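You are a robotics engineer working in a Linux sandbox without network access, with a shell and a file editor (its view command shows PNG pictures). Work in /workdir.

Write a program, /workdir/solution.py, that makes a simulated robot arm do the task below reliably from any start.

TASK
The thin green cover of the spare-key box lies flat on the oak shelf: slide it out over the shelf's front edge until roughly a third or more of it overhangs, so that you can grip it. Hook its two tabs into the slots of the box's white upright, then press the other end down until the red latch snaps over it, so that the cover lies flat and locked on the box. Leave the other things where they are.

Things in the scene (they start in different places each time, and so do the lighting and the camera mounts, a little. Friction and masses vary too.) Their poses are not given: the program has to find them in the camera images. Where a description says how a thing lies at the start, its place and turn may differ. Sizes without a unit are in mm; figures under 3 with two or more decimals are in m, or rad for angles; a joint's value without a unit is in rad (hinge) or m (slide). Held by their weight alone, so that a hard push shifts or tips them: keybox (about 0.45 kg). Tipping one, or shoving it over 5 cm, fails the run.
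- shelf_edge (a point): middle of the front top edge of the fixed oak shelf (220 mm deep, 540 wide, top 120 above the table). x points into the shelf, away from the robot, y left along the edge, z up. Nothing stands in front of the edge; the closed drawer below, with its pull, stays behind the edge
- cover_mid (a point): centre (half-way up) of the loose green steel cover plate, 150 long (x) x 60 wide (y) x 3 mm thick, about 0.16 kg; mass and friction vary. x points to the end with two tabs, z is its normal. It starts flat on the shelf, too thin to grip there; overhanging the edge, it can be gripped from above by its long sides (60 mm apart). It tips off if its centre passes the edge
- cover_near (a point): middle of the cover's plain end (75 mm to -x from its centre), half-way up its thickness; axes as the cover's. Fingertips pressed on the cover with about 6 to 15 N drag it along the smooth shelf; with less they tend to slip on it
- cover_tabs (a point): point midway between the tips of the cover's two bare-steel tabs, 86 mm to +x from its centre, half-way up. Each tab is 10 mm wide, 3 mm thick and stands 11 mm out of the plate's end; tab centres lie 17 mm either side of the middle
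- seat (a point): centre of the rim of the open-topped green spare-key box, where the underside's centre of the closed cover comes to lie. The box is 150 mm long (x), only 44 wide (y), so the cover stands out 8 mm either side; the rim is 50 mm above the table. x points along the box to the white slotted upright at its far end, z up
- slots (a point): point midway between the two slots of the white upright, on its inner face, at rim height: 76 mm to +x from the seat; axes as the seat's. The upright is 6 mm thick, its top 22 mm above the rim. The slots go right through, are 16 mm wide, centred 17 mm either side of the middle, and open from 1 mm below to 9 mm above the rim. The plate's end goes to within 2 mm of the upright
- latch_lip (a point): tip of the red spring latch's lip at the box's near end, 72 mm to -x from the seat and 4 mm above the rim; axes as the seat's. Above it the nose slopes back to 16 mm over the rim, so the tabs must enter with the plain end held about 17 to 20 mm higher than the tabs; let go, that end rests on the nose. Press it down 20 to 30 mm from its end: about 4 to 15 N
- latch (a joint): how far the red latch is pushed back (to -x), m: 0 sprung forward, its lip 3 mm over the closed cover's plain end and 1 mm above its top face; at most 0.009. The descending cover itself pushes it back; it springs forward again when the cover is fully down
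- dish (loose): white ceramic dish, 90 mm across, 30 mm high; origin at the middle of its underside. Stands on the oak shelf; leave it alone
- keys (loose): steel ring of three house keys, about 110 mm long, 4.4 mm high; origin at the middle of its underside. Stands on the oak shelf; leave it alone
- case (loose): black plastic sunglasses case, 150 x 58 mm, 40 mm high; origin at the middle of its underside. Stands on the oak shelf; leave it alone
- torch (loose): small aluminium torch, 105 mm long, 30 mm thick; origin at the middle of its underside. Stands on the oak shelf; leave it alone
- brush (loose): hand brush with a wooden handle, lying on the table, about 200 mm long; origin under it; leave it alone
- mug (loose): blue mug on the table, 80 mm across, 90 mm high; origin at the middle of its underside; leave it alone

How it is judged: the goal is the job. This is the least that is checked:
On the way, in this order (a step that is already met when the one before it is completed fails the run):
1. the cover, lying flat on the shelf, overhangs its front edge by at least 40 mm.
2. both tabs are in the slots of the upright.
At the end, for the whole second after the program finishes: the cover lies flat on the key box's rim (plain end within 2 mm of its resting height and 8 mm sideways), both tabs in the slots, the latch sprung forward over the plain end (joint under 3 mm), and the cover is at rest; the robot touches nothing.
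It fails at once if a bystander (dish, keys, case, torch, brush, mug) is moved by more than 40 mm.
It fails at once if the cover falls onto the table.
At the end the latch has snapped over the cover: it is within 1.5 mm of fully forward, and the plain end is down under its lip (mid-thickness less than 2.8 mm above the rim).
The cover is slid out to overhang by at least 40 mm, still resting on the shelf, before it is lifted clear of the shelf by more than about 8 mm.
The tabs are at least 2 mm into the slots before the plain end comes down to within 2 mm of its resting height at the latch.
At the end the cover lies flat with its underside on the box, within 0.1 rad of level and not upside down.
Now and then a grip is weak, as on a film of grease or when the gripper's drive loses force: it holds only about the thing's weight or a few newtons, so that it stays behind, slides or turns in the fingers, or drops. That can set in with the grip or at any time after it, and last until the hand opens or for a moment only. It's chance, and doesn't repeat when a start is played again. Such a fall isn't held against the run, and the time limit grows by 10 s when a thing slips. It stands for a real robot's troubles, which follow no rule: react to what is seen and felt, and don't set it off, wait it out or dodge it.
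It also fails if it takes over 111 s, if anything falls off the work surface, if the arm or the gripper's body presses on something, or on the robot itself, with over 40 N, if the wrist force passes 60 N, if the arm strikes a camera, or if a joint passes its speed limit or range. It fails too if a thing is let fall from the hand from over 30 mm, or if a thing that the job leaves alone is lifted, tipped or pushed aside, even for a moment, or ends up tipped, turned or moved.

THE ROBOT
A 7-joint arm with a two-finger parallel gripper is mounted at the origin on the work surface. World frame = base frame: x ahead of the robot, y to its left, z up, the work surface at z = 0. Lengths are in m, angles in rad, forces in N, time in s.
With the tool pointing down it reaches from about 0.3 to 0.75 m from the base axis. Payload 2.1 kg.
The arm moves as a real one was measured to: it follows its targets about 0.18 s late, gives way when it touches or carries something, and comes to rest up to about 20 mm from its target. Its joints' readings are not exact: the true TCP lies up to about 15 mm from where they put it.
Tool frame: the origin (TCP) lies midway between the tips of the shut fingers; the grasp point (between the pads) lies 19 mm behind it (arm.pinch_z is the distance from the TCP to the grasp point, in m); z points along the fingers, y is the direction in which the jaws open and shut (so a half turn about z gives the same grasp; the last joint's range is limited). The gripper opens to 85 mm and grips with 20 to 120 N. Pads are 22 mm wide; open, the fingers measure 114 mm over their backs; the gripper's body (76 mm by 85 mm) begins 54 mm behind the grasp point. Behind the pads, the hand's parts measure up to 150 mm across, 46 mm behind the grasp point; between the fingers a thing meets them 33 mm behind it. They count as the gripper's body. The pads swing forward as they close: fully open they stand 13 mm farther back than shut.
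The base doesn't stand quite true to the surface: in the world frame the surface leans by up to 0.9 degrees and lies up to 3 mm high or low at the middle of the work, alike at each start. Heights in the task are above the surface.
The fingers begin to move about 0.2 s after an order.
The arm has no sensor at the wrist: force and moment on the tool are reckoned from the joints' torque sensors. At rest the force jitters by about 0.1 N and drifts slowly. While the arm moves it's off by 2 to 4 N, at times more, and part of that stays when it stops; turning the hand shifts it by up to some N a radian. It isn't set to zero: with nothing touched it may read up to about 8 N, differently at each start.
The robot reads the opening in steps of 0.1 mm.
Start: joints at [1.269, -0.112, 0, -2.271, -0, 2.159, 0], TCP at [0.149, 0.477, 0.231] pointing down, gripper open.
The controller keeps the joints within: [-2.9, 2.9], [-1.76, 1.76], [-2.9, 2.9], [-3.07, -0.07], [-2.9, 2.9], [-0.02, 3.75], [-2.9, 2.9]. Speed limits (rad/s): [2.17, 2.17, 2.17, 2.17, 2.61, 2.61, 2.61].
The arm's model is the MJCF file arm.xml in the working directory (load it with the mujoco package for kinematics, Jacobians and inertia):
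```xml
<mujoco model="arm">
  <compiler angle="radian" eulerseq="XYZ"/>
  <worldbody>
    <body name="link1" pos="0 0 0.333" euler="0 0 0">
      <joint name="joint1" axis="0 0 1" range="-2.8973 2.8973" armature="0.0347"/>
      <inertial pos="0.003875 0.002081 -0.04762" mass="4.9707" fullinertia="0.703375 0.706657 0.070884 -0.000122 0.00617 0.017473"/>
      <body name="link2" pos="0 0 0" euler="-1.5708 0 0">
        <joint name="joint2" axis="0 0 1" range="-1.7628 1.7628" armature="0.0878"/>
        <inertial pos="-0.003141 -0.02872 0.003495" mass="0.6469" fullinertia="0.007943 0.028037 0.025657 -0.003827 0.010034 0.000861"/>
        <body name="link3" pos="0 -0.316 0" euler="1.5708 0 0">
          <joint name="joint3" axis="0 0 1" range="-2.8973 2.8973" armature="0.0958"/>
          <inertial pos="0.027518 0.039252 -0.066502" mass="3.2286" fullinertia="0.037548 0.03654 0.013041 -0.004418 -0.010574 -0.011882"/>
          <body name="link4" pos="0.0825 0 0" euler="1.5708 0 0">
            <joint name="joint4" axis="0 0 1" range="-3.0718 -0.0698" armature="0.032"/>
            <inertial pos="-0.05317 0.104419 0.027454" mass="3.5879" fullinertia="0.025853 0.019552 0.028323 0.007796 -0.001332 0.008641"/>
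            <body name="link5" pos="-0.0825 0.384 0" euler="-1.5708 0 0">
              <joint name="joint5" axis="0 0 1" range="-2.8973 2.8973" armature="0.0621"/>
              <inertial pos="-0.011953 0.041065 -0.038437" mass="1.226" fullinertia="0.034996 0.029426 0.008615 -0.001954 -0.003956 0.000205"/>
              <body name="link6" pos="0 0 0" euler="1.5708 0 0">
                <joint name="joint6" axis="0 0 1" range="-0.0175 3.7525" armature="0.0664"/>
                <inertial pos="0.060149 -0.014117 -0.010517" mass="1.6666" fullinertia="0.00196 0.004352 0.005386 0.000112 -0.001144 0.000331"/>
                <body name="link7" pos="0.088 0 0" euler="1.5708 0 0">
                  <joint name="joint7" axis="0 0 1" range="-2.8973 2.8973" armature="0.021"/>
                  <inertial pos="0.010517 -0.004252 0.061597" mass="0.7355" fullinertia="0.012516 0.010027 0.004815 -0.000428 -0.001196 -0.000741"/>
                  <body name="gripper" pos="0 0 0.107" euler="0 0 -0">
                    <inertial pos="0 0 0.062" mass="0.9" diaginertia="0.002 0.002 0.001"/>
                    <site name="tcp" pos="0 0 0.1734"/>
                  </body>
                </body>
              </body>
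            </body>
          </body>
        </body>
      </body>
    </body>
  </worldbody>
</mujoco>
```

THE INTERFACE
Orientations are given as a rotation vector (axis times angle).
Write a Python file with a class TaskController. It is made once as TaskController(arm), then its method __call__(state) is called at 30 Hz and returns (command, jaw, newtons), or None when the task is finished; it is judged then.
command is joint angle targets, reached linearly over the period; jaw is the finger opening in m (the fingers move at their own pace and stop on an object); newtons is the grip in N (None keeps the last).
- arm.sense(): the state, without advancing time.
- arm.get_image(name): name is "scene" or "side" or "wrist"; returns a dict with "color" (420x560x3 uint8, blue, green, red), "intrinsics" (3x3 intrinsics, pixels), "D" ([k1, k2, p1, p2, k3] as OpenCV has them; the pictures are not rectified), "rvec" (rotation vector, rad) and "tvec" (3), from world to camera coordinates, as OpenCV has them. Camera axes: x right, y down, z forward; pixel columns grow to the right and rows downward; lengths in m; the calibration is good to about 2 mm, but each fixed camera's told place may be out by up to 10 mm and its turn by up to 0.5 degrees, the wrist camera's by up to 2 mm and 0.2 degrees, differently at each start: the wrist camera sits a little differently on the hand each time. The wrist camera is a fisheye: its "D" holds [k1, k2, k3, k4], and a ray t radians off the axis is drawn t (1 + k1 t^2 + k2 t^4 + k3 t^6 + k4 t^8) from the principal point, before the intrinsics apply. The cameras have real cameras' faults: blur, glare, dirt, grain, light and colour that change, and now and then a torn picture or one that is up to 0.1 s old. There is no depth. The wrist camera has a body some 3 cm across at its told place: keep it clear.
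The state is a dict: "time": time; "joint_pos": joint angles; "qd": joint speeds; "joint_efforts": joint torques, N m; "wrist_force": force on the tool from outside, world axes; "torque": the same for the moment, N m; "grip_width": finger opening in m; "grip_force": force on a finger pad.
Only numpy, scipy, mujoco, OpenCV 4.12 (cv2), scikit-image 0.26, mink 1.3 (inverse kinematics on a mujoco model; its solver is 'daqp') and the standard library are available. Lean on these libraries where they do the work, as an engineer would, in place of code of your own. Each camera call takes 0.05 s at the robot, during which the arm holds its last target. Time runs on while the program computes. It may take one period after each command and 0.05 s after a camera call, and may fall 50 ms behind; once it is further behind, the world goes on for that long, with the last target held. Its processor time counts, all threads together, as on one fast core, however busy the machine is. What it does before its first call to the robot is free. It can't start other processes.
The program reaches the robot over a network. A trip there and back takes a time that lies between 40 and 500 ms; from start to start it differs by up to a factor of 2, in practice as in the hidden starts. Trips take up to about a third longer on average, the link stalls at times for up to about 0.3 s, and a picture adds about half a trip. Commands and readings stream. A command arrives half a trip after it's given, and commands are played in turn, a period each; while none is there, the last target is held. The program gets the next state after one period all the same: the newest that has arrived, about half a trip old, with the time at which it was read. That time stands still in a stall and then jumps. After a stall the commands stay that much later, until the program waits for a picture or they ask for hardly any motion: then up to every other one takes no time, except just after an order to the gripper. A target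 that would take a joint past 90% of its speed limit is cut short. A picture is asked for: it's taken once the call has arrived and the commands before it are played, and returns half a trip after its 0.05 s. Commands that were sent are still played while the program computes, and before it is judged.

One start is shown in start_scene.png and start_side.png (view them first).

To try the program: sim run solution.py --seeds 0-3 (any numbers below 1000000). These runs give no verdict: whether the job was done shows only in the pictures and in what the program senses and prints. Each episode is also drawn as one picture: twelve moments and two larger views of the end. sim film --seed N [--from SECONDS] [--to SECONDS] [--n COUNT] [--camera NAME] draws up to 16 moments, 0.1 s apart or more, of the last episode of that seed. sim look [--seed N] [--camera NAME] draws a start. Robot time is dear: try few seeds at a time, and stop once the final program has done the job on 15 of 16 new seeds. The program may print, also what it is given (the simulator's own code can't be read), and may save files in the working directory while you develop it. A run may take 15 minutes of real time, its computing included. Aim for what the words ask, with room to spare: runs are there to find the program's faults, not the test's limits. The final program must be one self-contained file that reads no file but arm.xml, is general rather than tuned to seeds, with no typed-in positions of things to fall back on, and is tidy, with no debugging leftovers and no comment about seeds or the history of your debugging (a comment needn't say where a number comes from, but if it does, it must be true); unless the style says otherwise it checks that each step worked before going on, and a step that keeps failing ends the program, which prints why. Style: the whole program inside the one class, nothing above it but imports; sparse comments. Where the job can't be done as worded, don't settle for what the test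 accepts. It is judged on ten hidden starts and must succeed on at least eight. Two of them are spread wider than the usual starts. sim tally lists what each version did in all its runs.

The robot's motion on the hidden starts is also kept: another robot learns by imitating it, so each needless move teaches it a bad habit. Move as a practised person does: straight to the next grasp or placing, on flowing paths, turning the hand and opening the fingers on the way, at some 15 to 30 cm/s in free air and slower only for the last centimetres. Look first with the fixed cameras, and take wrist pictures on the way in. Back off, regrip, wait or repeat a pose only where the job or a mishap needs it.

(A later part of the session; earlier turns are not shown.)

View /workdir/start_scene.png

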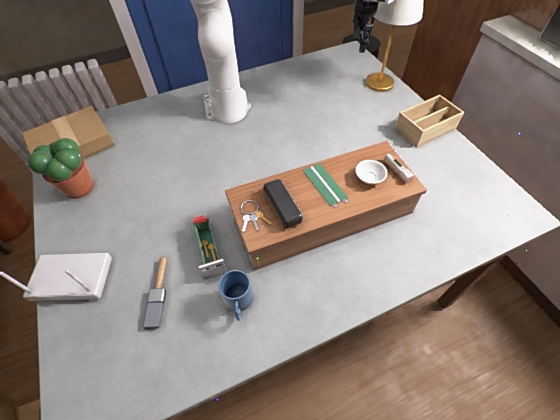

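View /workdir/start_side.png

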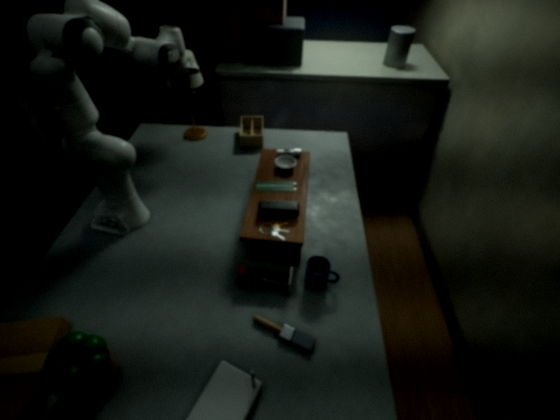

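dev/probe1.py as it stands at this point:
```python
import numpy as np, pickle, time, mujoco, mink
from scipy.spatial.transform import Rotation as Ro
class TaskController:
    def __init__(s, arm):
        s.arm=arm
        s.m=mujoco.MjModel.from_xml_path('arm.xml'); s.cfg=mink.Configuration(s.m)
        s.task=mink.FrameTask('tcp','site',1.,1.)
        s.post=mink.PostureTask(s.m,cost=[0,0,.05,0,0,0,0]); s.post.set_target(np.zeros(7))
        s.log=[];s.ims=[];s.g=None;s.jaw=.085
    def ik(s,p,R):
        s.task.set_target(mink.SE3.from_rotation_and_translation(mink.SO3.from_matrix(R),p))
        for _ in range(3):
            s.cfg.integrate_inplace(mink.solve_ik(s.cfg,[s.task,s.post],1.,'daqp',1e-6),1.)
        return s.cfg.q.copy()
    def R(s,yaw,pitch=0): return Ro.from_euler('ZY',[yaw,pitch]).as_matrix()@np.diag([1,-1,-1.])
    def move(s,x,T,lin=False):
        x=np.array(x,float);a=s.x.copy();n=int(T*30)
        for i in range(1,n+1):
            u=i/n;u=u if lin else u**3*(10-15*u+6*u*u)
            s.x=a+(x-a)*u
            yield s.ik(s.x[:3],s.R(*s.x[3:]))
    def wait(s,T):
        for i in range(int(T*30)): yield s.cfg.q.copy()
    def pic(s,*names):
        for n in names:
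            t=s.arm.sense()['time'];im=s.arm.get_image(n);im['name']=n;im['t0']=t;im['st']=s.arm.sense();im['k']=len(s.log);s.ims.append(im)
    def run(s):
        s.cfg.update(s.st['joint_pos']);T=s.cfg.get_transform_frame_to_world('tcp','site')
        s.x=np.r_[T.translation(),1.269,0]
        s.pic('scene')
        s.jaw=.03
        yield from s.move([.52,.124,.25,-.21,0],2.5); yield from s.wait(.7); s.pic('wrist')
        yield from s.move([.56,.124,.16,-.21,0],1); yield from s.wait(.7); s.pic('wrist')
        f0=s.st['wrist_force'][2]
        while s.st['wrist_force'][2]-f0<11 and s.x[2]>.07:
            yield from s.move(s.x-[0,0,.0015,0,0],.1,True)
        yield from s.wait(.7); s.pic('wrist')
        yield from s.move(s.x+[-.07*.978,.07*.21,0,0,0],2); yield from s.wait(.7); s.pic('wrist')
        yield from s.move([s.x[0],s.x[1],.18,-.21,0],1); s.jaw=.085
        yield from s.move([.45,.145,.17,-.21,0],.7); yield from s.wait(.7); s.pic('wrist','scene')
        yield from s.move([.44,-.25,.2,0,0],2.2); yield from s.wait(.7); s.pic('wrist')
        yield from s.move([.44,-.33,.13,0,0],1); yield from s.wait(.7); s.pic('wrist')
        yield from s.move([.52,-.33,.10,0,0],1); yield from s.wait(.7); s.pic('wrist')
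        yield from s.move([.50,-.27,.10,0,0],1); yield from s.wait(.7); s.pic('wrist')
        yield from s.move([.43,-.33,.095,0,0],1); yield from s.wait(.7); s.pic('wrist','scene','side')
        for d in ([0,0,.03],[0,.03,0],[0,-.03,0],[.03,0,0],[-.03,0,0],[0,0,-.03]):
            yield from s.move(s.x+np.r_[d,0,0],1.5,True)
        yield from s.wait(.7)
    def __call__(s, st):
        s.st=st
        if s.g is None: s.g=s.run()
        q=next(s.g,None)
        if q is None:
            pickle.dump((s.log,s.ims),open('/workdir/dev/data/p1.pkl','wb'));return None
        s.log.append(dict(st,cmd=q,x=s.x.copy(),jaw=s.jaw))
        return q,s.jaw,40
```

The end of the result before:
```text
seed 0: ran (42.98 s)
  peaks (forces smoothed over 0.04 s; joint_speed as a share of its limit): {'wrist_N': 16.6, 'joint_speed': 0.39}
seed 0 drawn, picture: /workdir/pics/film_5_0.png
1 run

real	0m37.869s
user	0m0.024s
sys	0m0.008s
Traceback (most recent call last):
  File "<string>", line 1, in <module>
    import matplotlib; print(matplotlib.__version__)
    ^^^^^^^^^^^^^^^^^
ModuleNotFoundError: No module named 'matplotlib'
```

```bash
cd /workdir; cat > dev/lib.py <<'E'
import numpy as np, pickle, glob, cv2, mujoco
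from scipy.spatial.transform import Rotation as Ro
np.set_printoptions(precision=4,suppress=True,linewidth=200)
m=mujoco.MjModel.from_xml_path('/workdir/arm.xml');d=mujoco.MjData(m)
def fk(q):
    d.qpos[:]=q;mujoco.mj_kinematics(m,d);return d.site_xpos[0].copy(),d.site_xmat[0].reshape(3,3).copy()
def jac(q):
    d.qpos[:]=q;mujoco.mj_kinematics(m,d);mujoco.mj_comPos(m,d);J=np.zeros((6,7));mujoco.mj_jacSite(m,d,J[:3],J[3:],0);return J
COL=[(0,0,220),(0,150,0),(220,0,0),(0,150,200),(200,0,200),(160,160,0),(0,0,0)]
def plot(panels,fn='/workdir/dev/v.png',W=1500,H=200):
    out=[]
    for title,t,Y in panels:
        Y=np.array(Y);Y=Y.reshape(len(t),-1);im=np.full((H,W,3),255,np.uint8)
        lo,hi=np.nanmin(Y),np.nanmax(Y);hi=max(hi,lo+1e-9);t=np.array(t);t0,t1=t.min(),t.max()
        X=lambda a:(50+(a-t0)/(t1-t0)*(W-60)); Z=lambda a:H-15-(a-lo)/(hi-lo)*(H-30)
        for s in np.arange(np.ceil(t0),t1,1 if t1-t0>3 else .2):
            cv2.line(im,(int(X(s)),0),(int(X(s)),H),(230,230,230));cv2.putText(im,'%g'%round(s,1),(int(X(s)),H-3),0,.33,(0,0,0))
        st=10**np.floor(np.log10((hi-lo)/2.5));st*=(1 if (hi-lo)/st<8 else 2 if (hi-lo)/st<16 else 5)
        for v in np.arange(np.ceil(lo/st)*st,hi,st):
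            cv2.line(im,(50,int(Z(v))),(W,int(Z(v))),(215,215,215));cv2.putText(im,'%.4g'%round(v,6),(2,int(Z(v))+4),0,.35,(0,0,0))
        for k in range(Y.shape[1]): cv2.polylines(im,[np.c_[X(t),Z(np.nan_to_num(Y[:,k],nan=lo))].round().astype(np.int32)],False,COL[k%7],1,cv2.LINE_AA)
        cv2.putText(im,title,(60,12),0,.45,(0,0,0));im[-1]=0;out.append(im)
    cv2.imwrite(fn,np.vstack(out))
E
cat > dev/a2.py <<'E'
from lib import *
log,ims=pickle.load(open('/workdir/dev/data/p1.pkl','rb'))
A=lambda k:np.array([l[k] for l in log])
t=A('time');q=A('joint_pos');c=A('cmd');P=np.array([fk(x)[0] for x in q]);C=A('x')[:,:3]
rot=np.array([Ro.from_matrix(fk(a)[1]@fk(b)[1].T).as_rotvec() for a,b in zip(q,c)])
plot([('pos',t,np.c_[P,C]),('err mm',t,(P-C)*1e3),('roterr deg',t,np.degrees(rot)),('qerr',t,c-q),('F',t,A('wrist_force')),('M',t,A('torque')),('grip',t,A('grip_width')),('dt',t[1:],np.diff(t))])
w=[i['color'] for i in ims if i['name']=='wrist']
while len(w)%3:w.append(w[0]*0)
cv2.imwrite('/workdir/dev/w.png',np.vstack([np.hstack(w[i:i+3]) for i in range(0,len(w),3)]))
E
cd dev; python a2.py
```

View /workdir/dev/v.png

View /workdir/dev/w.png

View /workdir/pics/film_5_0.png

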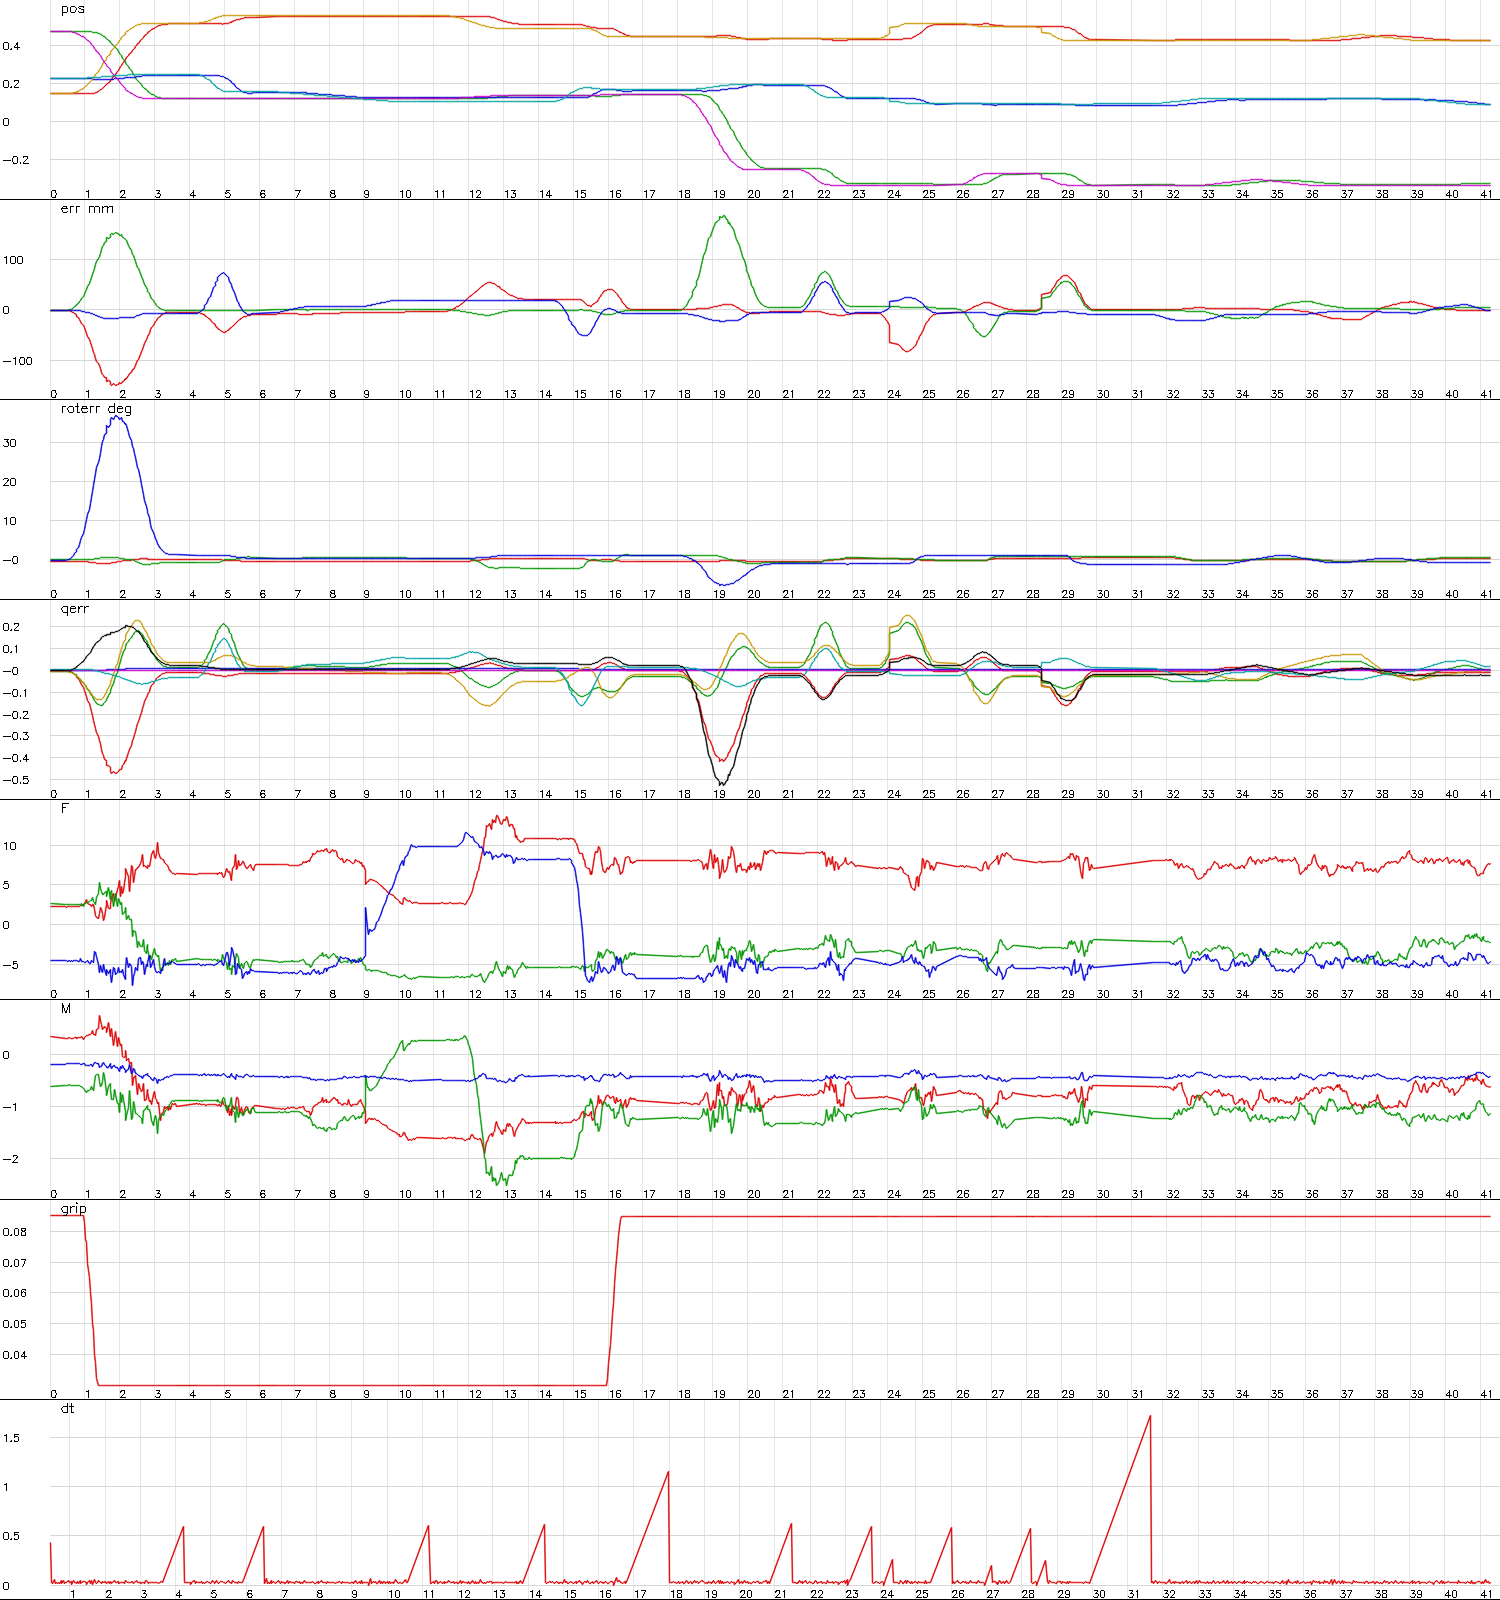

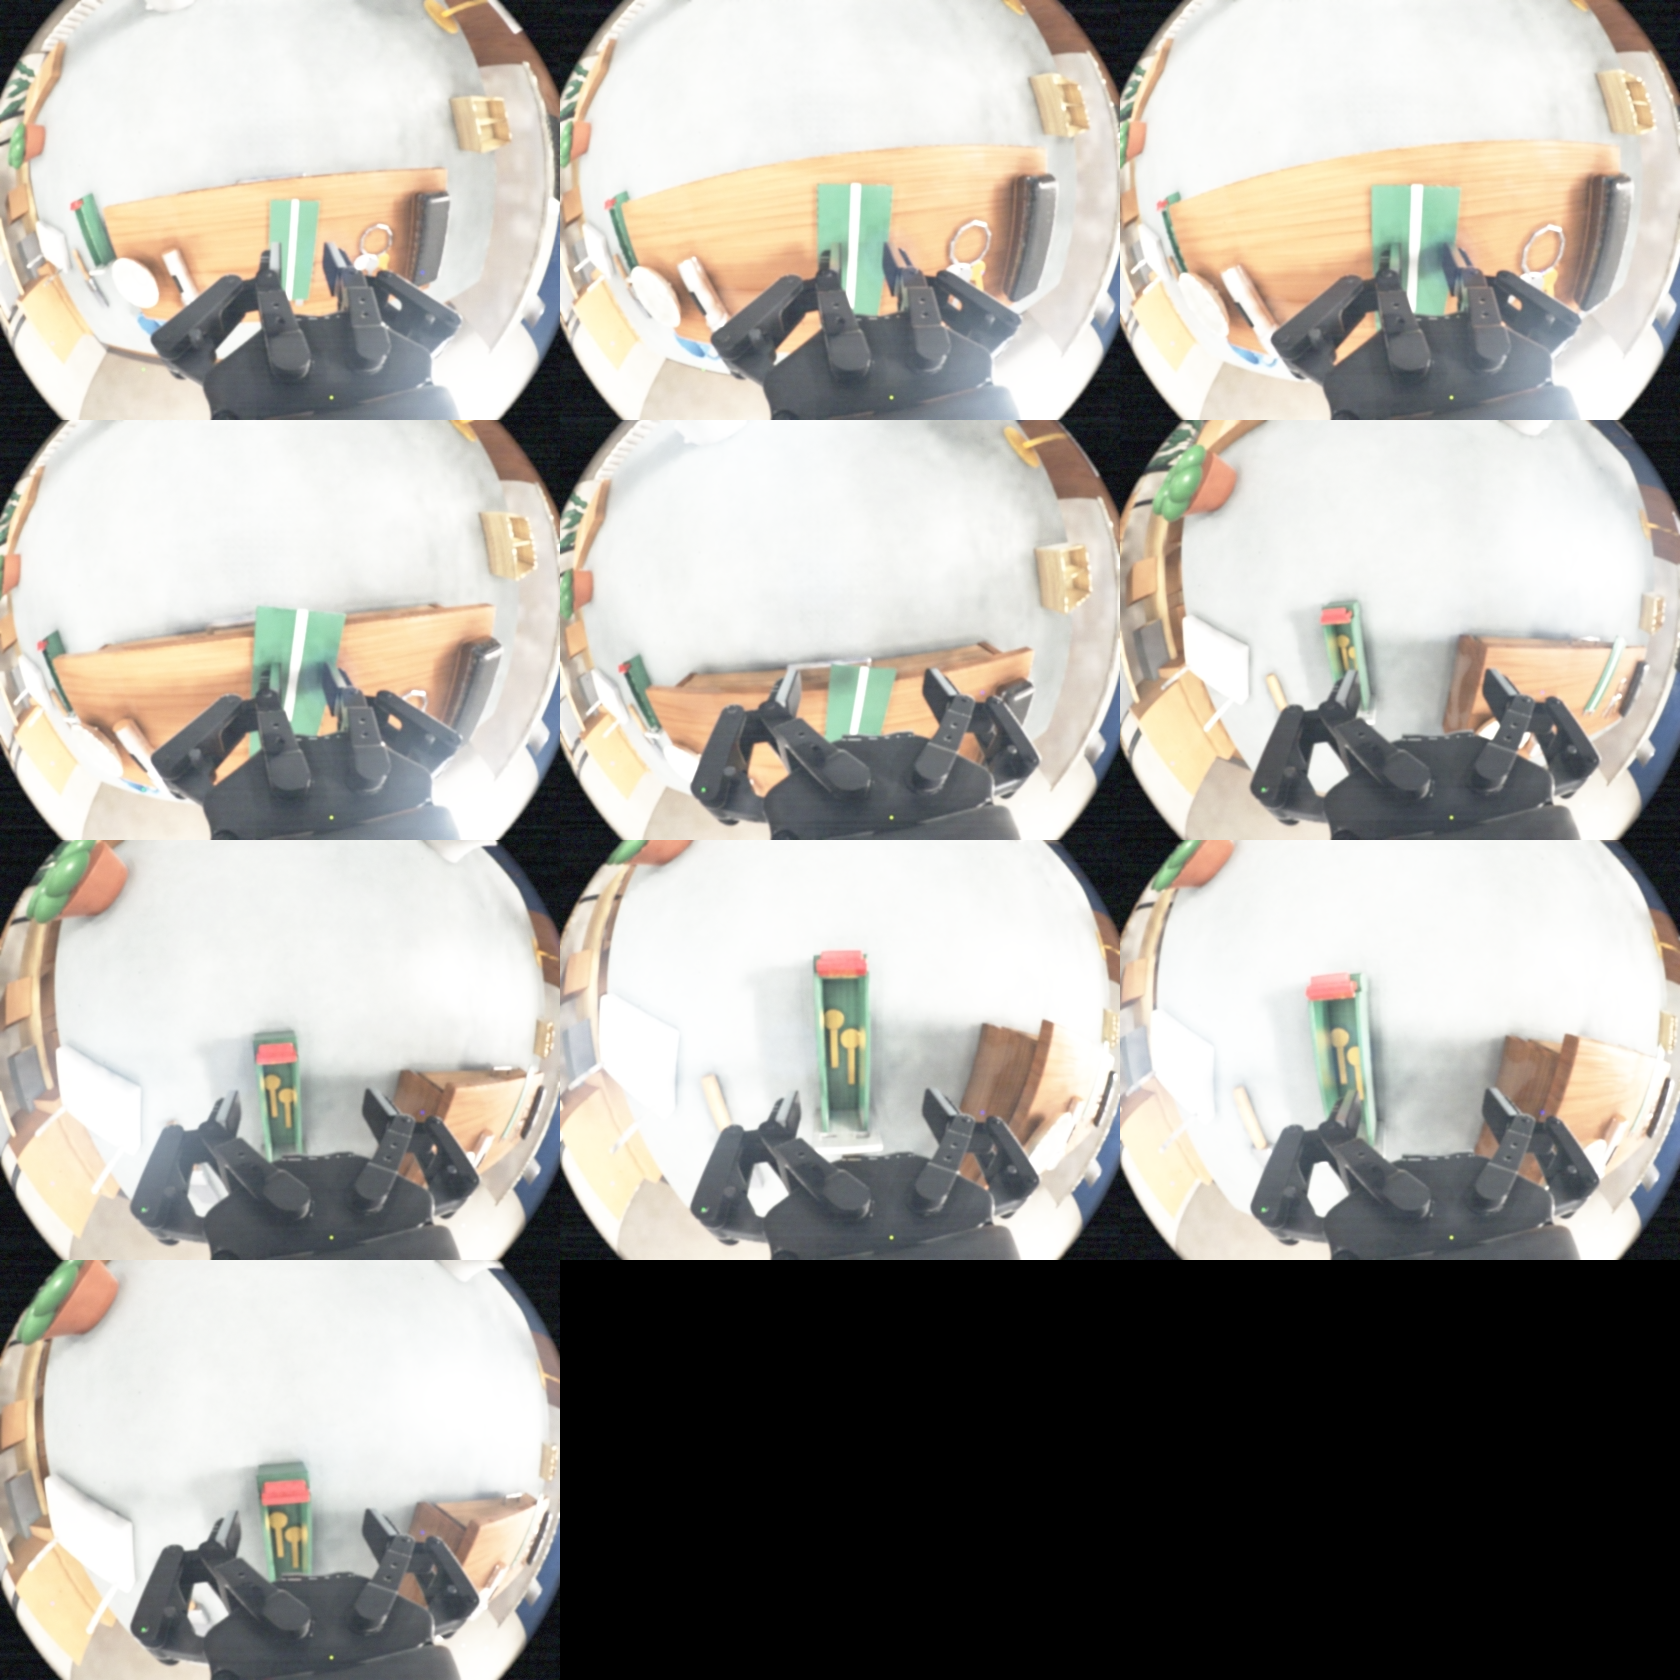

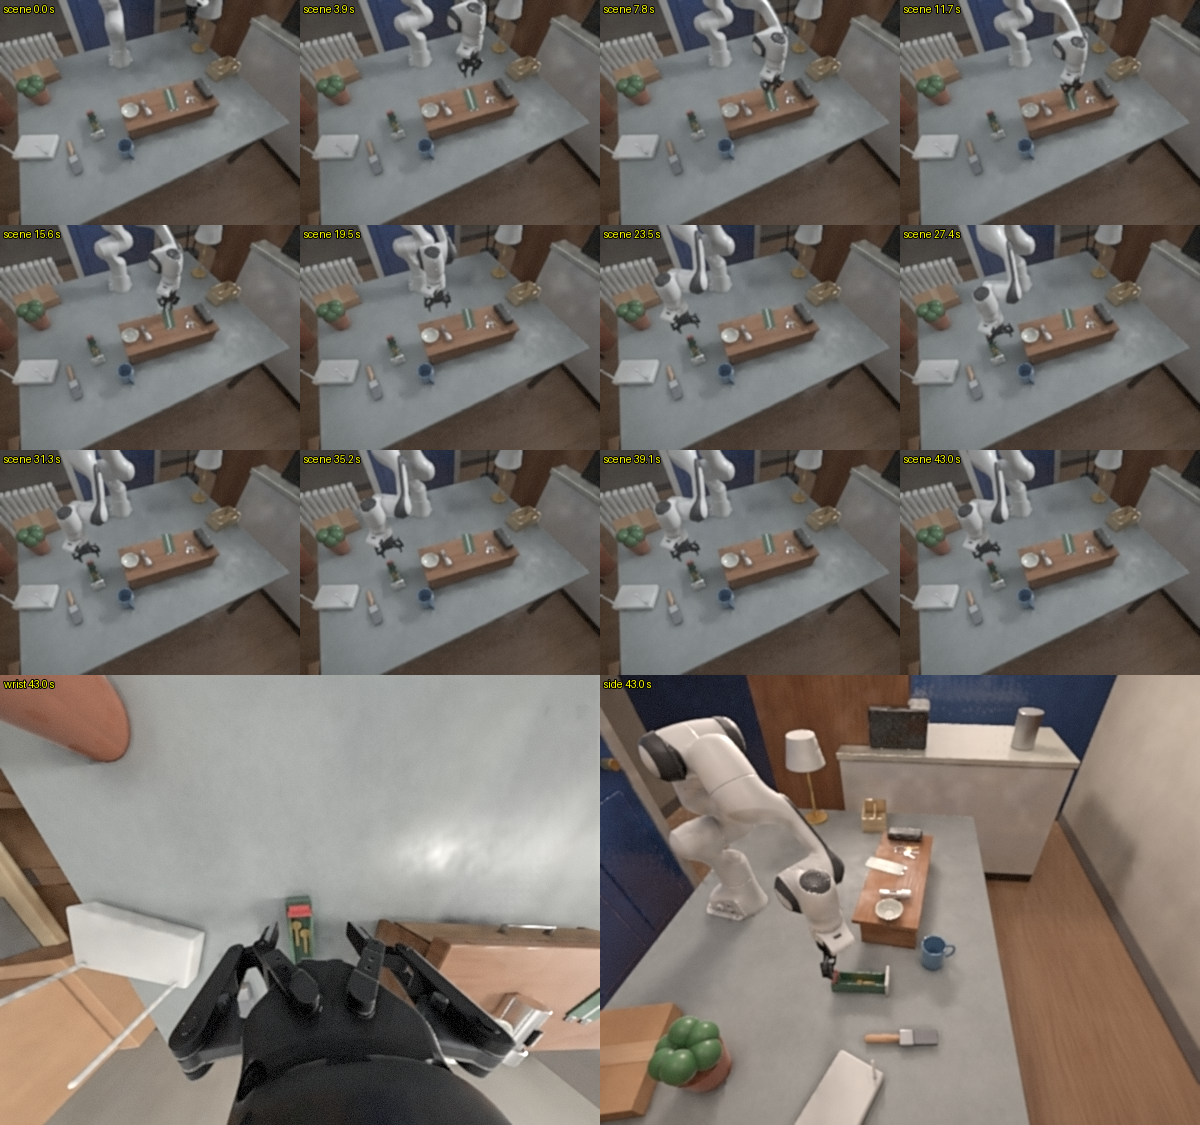

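```bash
cd /workdir/dev; cat > a3.py <<'E'
from lib import *
log,ims=pickle.load(open('/workdir/dev/data/p1.pkl','rb'))
A=lambda k:np.array([l[k] for l in log])
t=A('time');q=A('joint_pos');c=A('cmd');tau=A('joint_efforts');qd=A('qd')
G=[]
for a in q:
    d.qpos[:]=a;d.qvel[:]=0;mujoco.mj_forward(m,d);G.append(d.qfrc_bias.copy())
G=np.array(G)
for im in ims:
    k=im['k']-1
    if k>0 and im['name']=='wrist':
        s=im['st'];e=c[k]-s['joint_pos'];J=jac(s['joint_pos'])
        Kq=np.diag([40,30,50,25,35,25,10.]);Kx=np.diag([750,750,750,15,15,15.])
        print('%.1f'%t[k],'e',e,'\n    dx',J@e*1e3,'\n    tau-G',tau[k]-G[k],'\n    Ke',(Kq+J.T@Kx@J)@e)
s=t>31.5
D=16
cd=np.vstack([np.tile(c[0],(D,1)),c[:-D]])
plot([('j%d cmd(delayed), q'%(j+1),t[s],np.c_[cd[s,j],q[s,j]]) for j in range(7)]+[('e',t[s],(cd-q)[s])])
print(np.diff(t)[:80])
E
python a3.py
```

View /workdir/dev/v.png

```text
3.6 e [-0.0098  0.0131  0.0082  0.0346 -0.     -0.0317  0.0215] 
    dx [  4.2157   0.0578   6.1526  -2.6144   9.8259 -23.1533] 
    tau-G [ 2.7058 -2.6547  3.4728  2.5638  1.2158 -1.3595  0.1421] 
    Ke [-1.1098 -2.1774 -0.3039  4.1034  0.0439  0.3376  0.5622]
5.8 e [-0.0124  0.0043  0.0082  0.0198 -0.     -0.0055  0.0053] 
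    dx [ 7.4026 -0.607   5.585   3.5903 -9.5092 -9.6927] 
    tau-G [ 2.7643 -3.563   3.8511  1.8539  0.8727 -0.6441 -0.2708] 
    Ke [-1.5863 -3.3435 -0.7186  4.9549 -0.1461  1.8649  0.1985]
10.5 e [-0.0124  0.0344  0.0082 -0.0105 -0.      0.0533  0.0053] 
    dx [  3.2016  -1.5397 -19.4422   3.423   -7.891   -9.67  ] 
    tau-G [ 3.5338  4.0076  4.7122 -4.1832  0.8895 -0.2869 -0.2772] 
    Ke [-1.5861  8.808  -0.709  -5.1863 -0.1086  0.7972  0.1981]
13.8 e [ 0.0025  0.0024  0.0076 -0.0482 -0.      0.0146  0.0303] 
    dx [-21.7095  -0.1502 -19.8284  -7.5535  35.1898 -20.1637] 
    tau-G [ 5.0394  3.3916  5.4677 -7.4919  0.764  -2.3328  0.1744] 
    Ke [  2.0072  11.7398   2.3838 -15.93     0.706   -5.9929   0.6056]
16.8 e [-0.0005 -0.0268  0.0033 -0.0186 -0.      0.0135  0.0237] 
    dx [ -1.1354   0.9781   6.0917   5.9387 -20.8639 -20.9669] 
    tau-G [ 3.1875 -4.1417  3.2924 -0.0746  0.908  -0.4558  0.0773] 
    Ke [ 0.1176 -3.1949  0.2931  1.468   0.3505  0.8698  0.552 ]
20.8 e [-0.0115  0.0148  0.0051  0.0347 -0.     -0.0305 -0.0223] 
    dx [ 3.0456 -5.488   5.0702  4.6173  9.6172 15.8647] 
    tau-G [-0.9309 -1.7008 -0.2097  0.3154 -0.5607 -2.647  -1.0067] 
    Ke [-1.4629 -1.8516 -0.7218  4.2189 -0.551   0.5423 -0.4613]
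23.1 e [-0.009   0.0078  0.0051  0.022  -0.     -0.0032 -0.0207] 
    dx [ 5.7121 -6.7453  4.4846 -5.7405 -9.4438 16.7142] 
    tau-G [-0.8636 -1.6244 -0.2791 -0.2351 -0.6029 -1.4418 -0.9326] 
    Ke [-0.9222 -3.0909 -0.3532  5.349  -0.3686  2.187  -0.4579]
25.4 e [-0.0025  0.0098  0.0029  0.0306 -0.     -0.024   0.0224] 
    dx [  5.4619  -3.0562   4.574    2.6416   2.0767 -22.1976] 
    tau-G [-0.7029 -3.2709 -0.4457  0.8215 -0.0789 -1.7127  0.1209] 
    Ke [-0.2735 -2.8628  0.0088  4.4822  0.2847  0.97    0.5565]
27.6 e [ 0.0004 -0.0261  0.0027 -0.0213 -0.      0.0141  0.0241] 
    dx [  0.2244   2.0282   7.5635  -8.6902 -16.8049 -21.163 ] 
    tau-G [-0.1351 -3.4745 -0.0409 -2.0388 -0.1498 -1.312   0.0501] 
    Ke [ 0.5046 -4.1559  0.7011  1.7025  0.416   0.9418  0.559 ]
29.9 e [-0.0053 -0.0258  0.0034 -0.0203 -0.      0.0141 -0.0195] 
    dx [ -0.9254  -0.3835   7.3307 -10.8512 -16.3155  17.4568] 
    tau-G [-1.1824 -3.3993 -0.9729 -1.5532 -0.7692 -0.939  -0.8985] 
    Ke [-0.3027 -3.9581  0.0449  1.7056 -0.2658  0.9925 -0.4565]
[0.4333 0.0334 0.025  0.0583 0.025  0.0333 0.025  0.0334 0.025  0.05   0.0166 0.05   0.0167 0.0333 0.0334 0.05   0.0333 0.0417 0.0083 0.05   0.0333 0.0334 0.025  0.0416 0.0167 0.05   0.0167 0.0333
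 0.0417 0.0416 0.0334 0.0083 0.0333 0.05   0.025  0.05   0.0084 0.0583 0.0333 0.0167 0.0333 0.05   0.0334 0.025  0.0416 0.0334 0.0416 0.025  0.025  0.0417 0.025  0.0417 0.0166 0.0334 0.05   0.0333
 0.0333 0.0417 0.025  0.0333 0.0334 0.0333 0.0333 0.0167 0.05   0.0333 0.0334 0.0333 0.0333 0.0417 0.025  0.0167 0.0333 0.05   0.0333 0.0334 0.0333 0.025  0.0333 0.0334]
```

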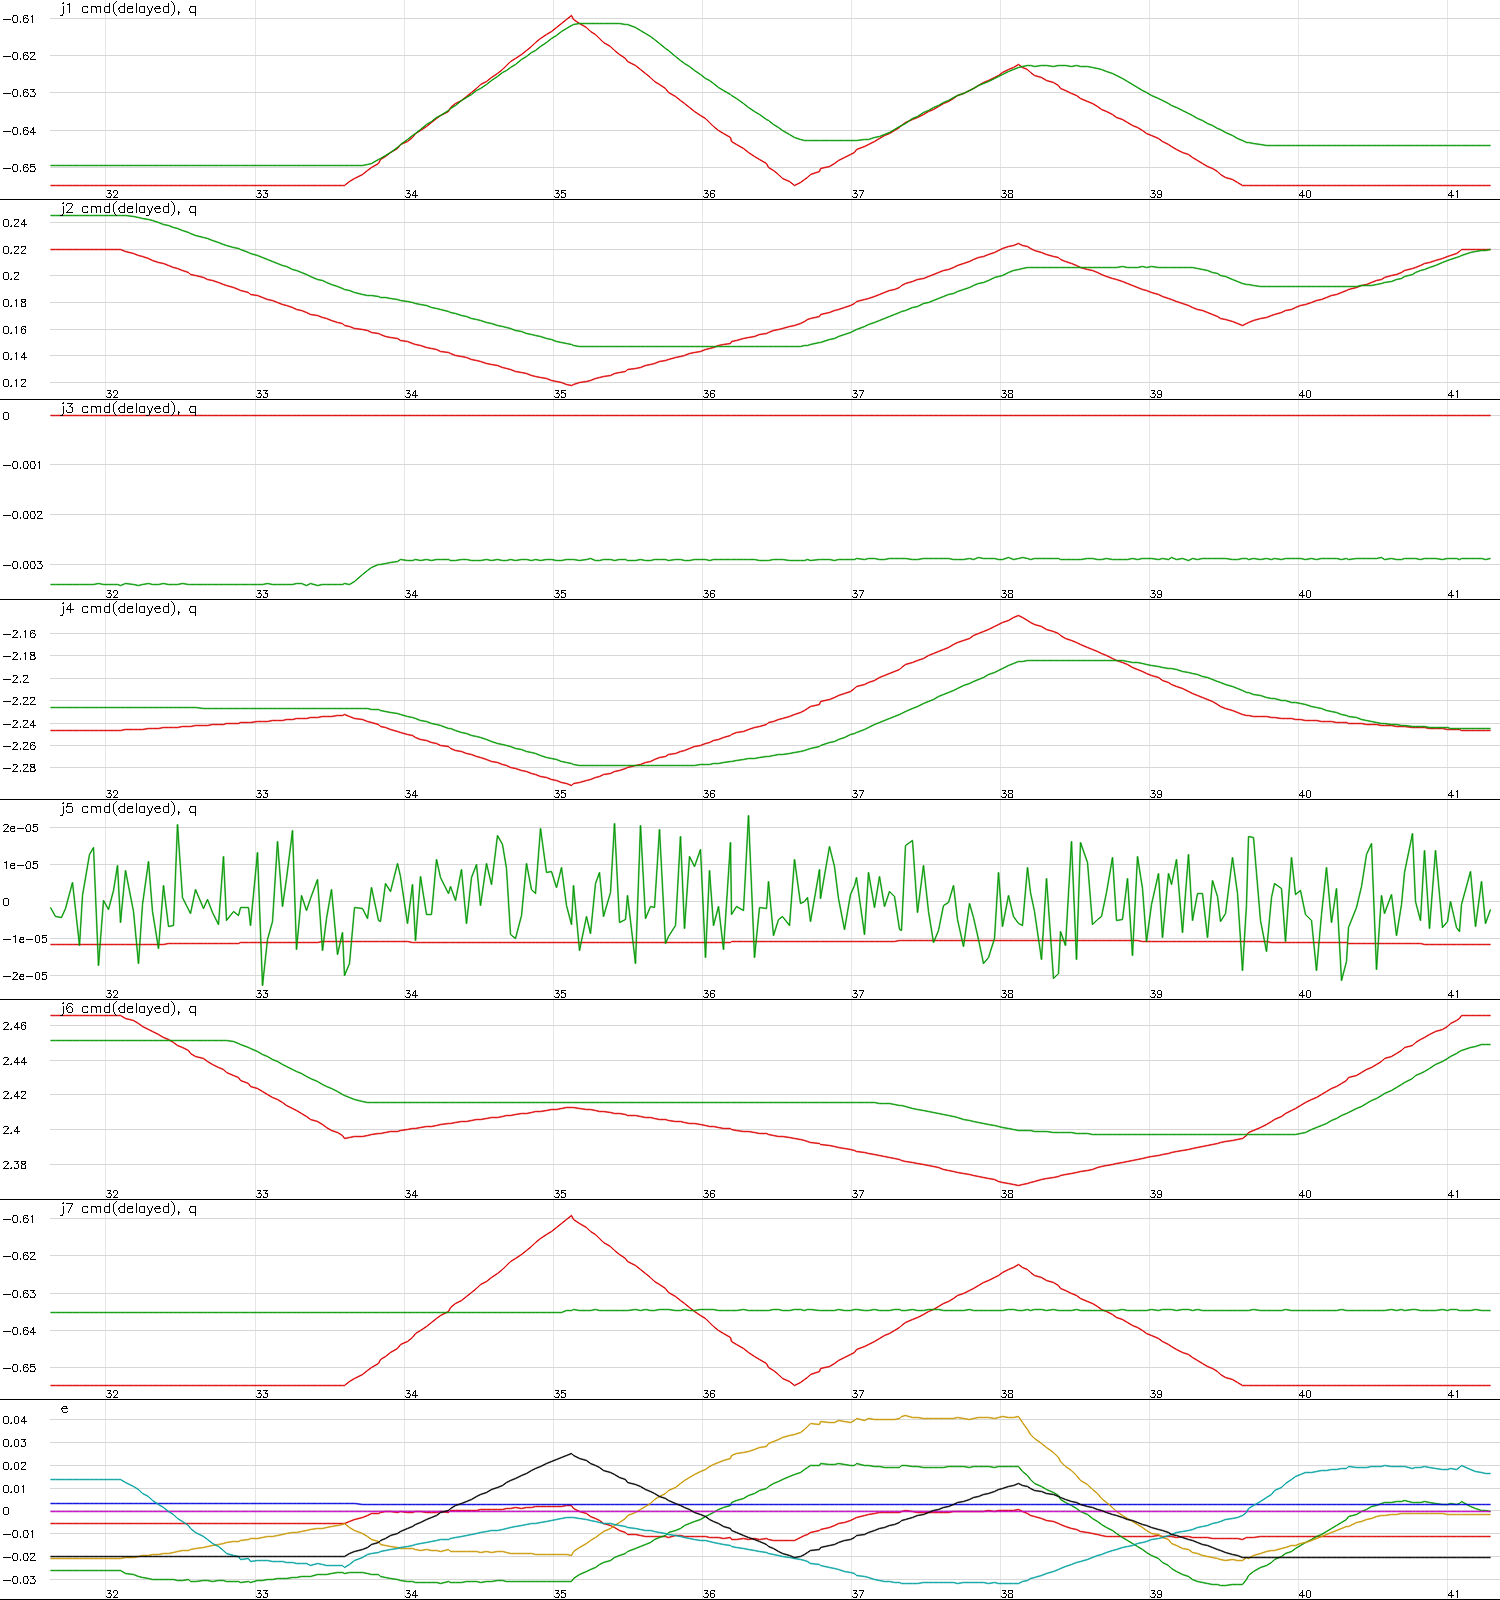

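```bash
cd /workdir/dev; cat > a4.py <<'E'
from lib import *
log,ims=pickle.load(open('/workdir/dev/data/p1.pkl','rb'))
A=lambda k:np.array([l[k] for l in log])
t=A('time');q=A('joint_pos');c=A('cmd');tau=A('joint_efforts');qd=A('qd');F=A('wrist_force')
G=[]
for a in q:
    d.qpos[:]=a;d.qvel[:]=0;mujoco.mj_forward(m,d);G.append(d.qfrc_bias.copy())
G=np.array(G)
ks=[0]+sorted(set(i['k'] for i in ims if i['k']>0))+[len(t)]
def jf(a,off):
    J=jac(a);p,R=fk(a);r=-R[:,2]*off
    J=J.copy();J[:3]+=np.cross(J[3:].T,r).T;return J
def fit(segs,delay,off,show=False):
    X=[];Y=[];T=[]
    for si,s in enumerate(segs):
        a,b=ks[s],ks[s+1]
        tk=np.arange(b-a)/30; t0=np.median((t[a:b]-tk)[3:])
        for k in range(a+2,b):
            cc=np.array([np.interp(t[k]-delay,t0+tk,c[a:b,j]) for j in range(7)])
            e=cc-q[k];J=jf(q[k],off);v=qd[k]
            O=np.zeros((7,7*len(segs)));O[:,7*si:7*si+7]=np.eye(7)
            X.append(np.c_[np.diag(e),J[:3].T@J[:3]@e,J[3:].T@J[3:]@e,-np.diag(v),-J[:3].T@J[:3]@v,-J[3:].T@J[3:]@v,O]);Y.append(tau[k]-G[k]);T.append(t[k])
    X=np.vstack(X);Y=np.hstack(Y);w=np.linalg.lstsq(X,Y,rcond=None)[0];r=Y-X@w
    if show:
        print(w[:9],w[9:18],w[18:].reshape(-1,7));plot([('j%d'%(j+1),T,np.c_[Y.reshape(-1,7)[:,j],(X@w).reshape(-1,7)[:,j]]) for j in range(7)])
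    return r.std()
segs=[2,3,len(ks)-2]
for off in (0,.1,.1734):
    print(off,[(dl,round(fit(segs,dl,off),3)) for dl in (.3,.35,.4,.45)])
fit(segs,.38,.1734,True)
E
python a4.py
```

View /workdir/dev/v.png

```text
0 [(0.3, np.float64(0.385)), (0.35, np.float64(0.355)), (0.4, np.float64(0.334)), (0.45, np.float64(0.327))]
0.1 [(0.3, np.float64(0.375)), (0.35, np.float64(0.341)), (0.4, np.float64(0.316)), (0.45, np.float64(0.303))]
0.1734 [(0.3, np.float64(0.381)), (0.35, np.float64(0.347)), (0.4, np.float64(0.319)), (0.45, np.float64(0.304))]
[ 11.5094  26.4168 296.8644  18.1867 528.6723  32.7806  18.1949 415.5934   5.2328] [-2.5117  7.7575 31.8362  1.238  -0.0579  6.8842  4.2515 56.777  -2.465 ] [[ 3.9293 -1.9504  2.4761 -0.6507  0.8444 -1.298  -0.443 ]
 [ 4.0293 -1.2265  2.4348 -0.8894  0.7672 -1.4442 -0.4861]
 [-0.5356 -0.7543 -1.1348 -2.4113 -0.4587 -1.8053 -0.4503]]
```

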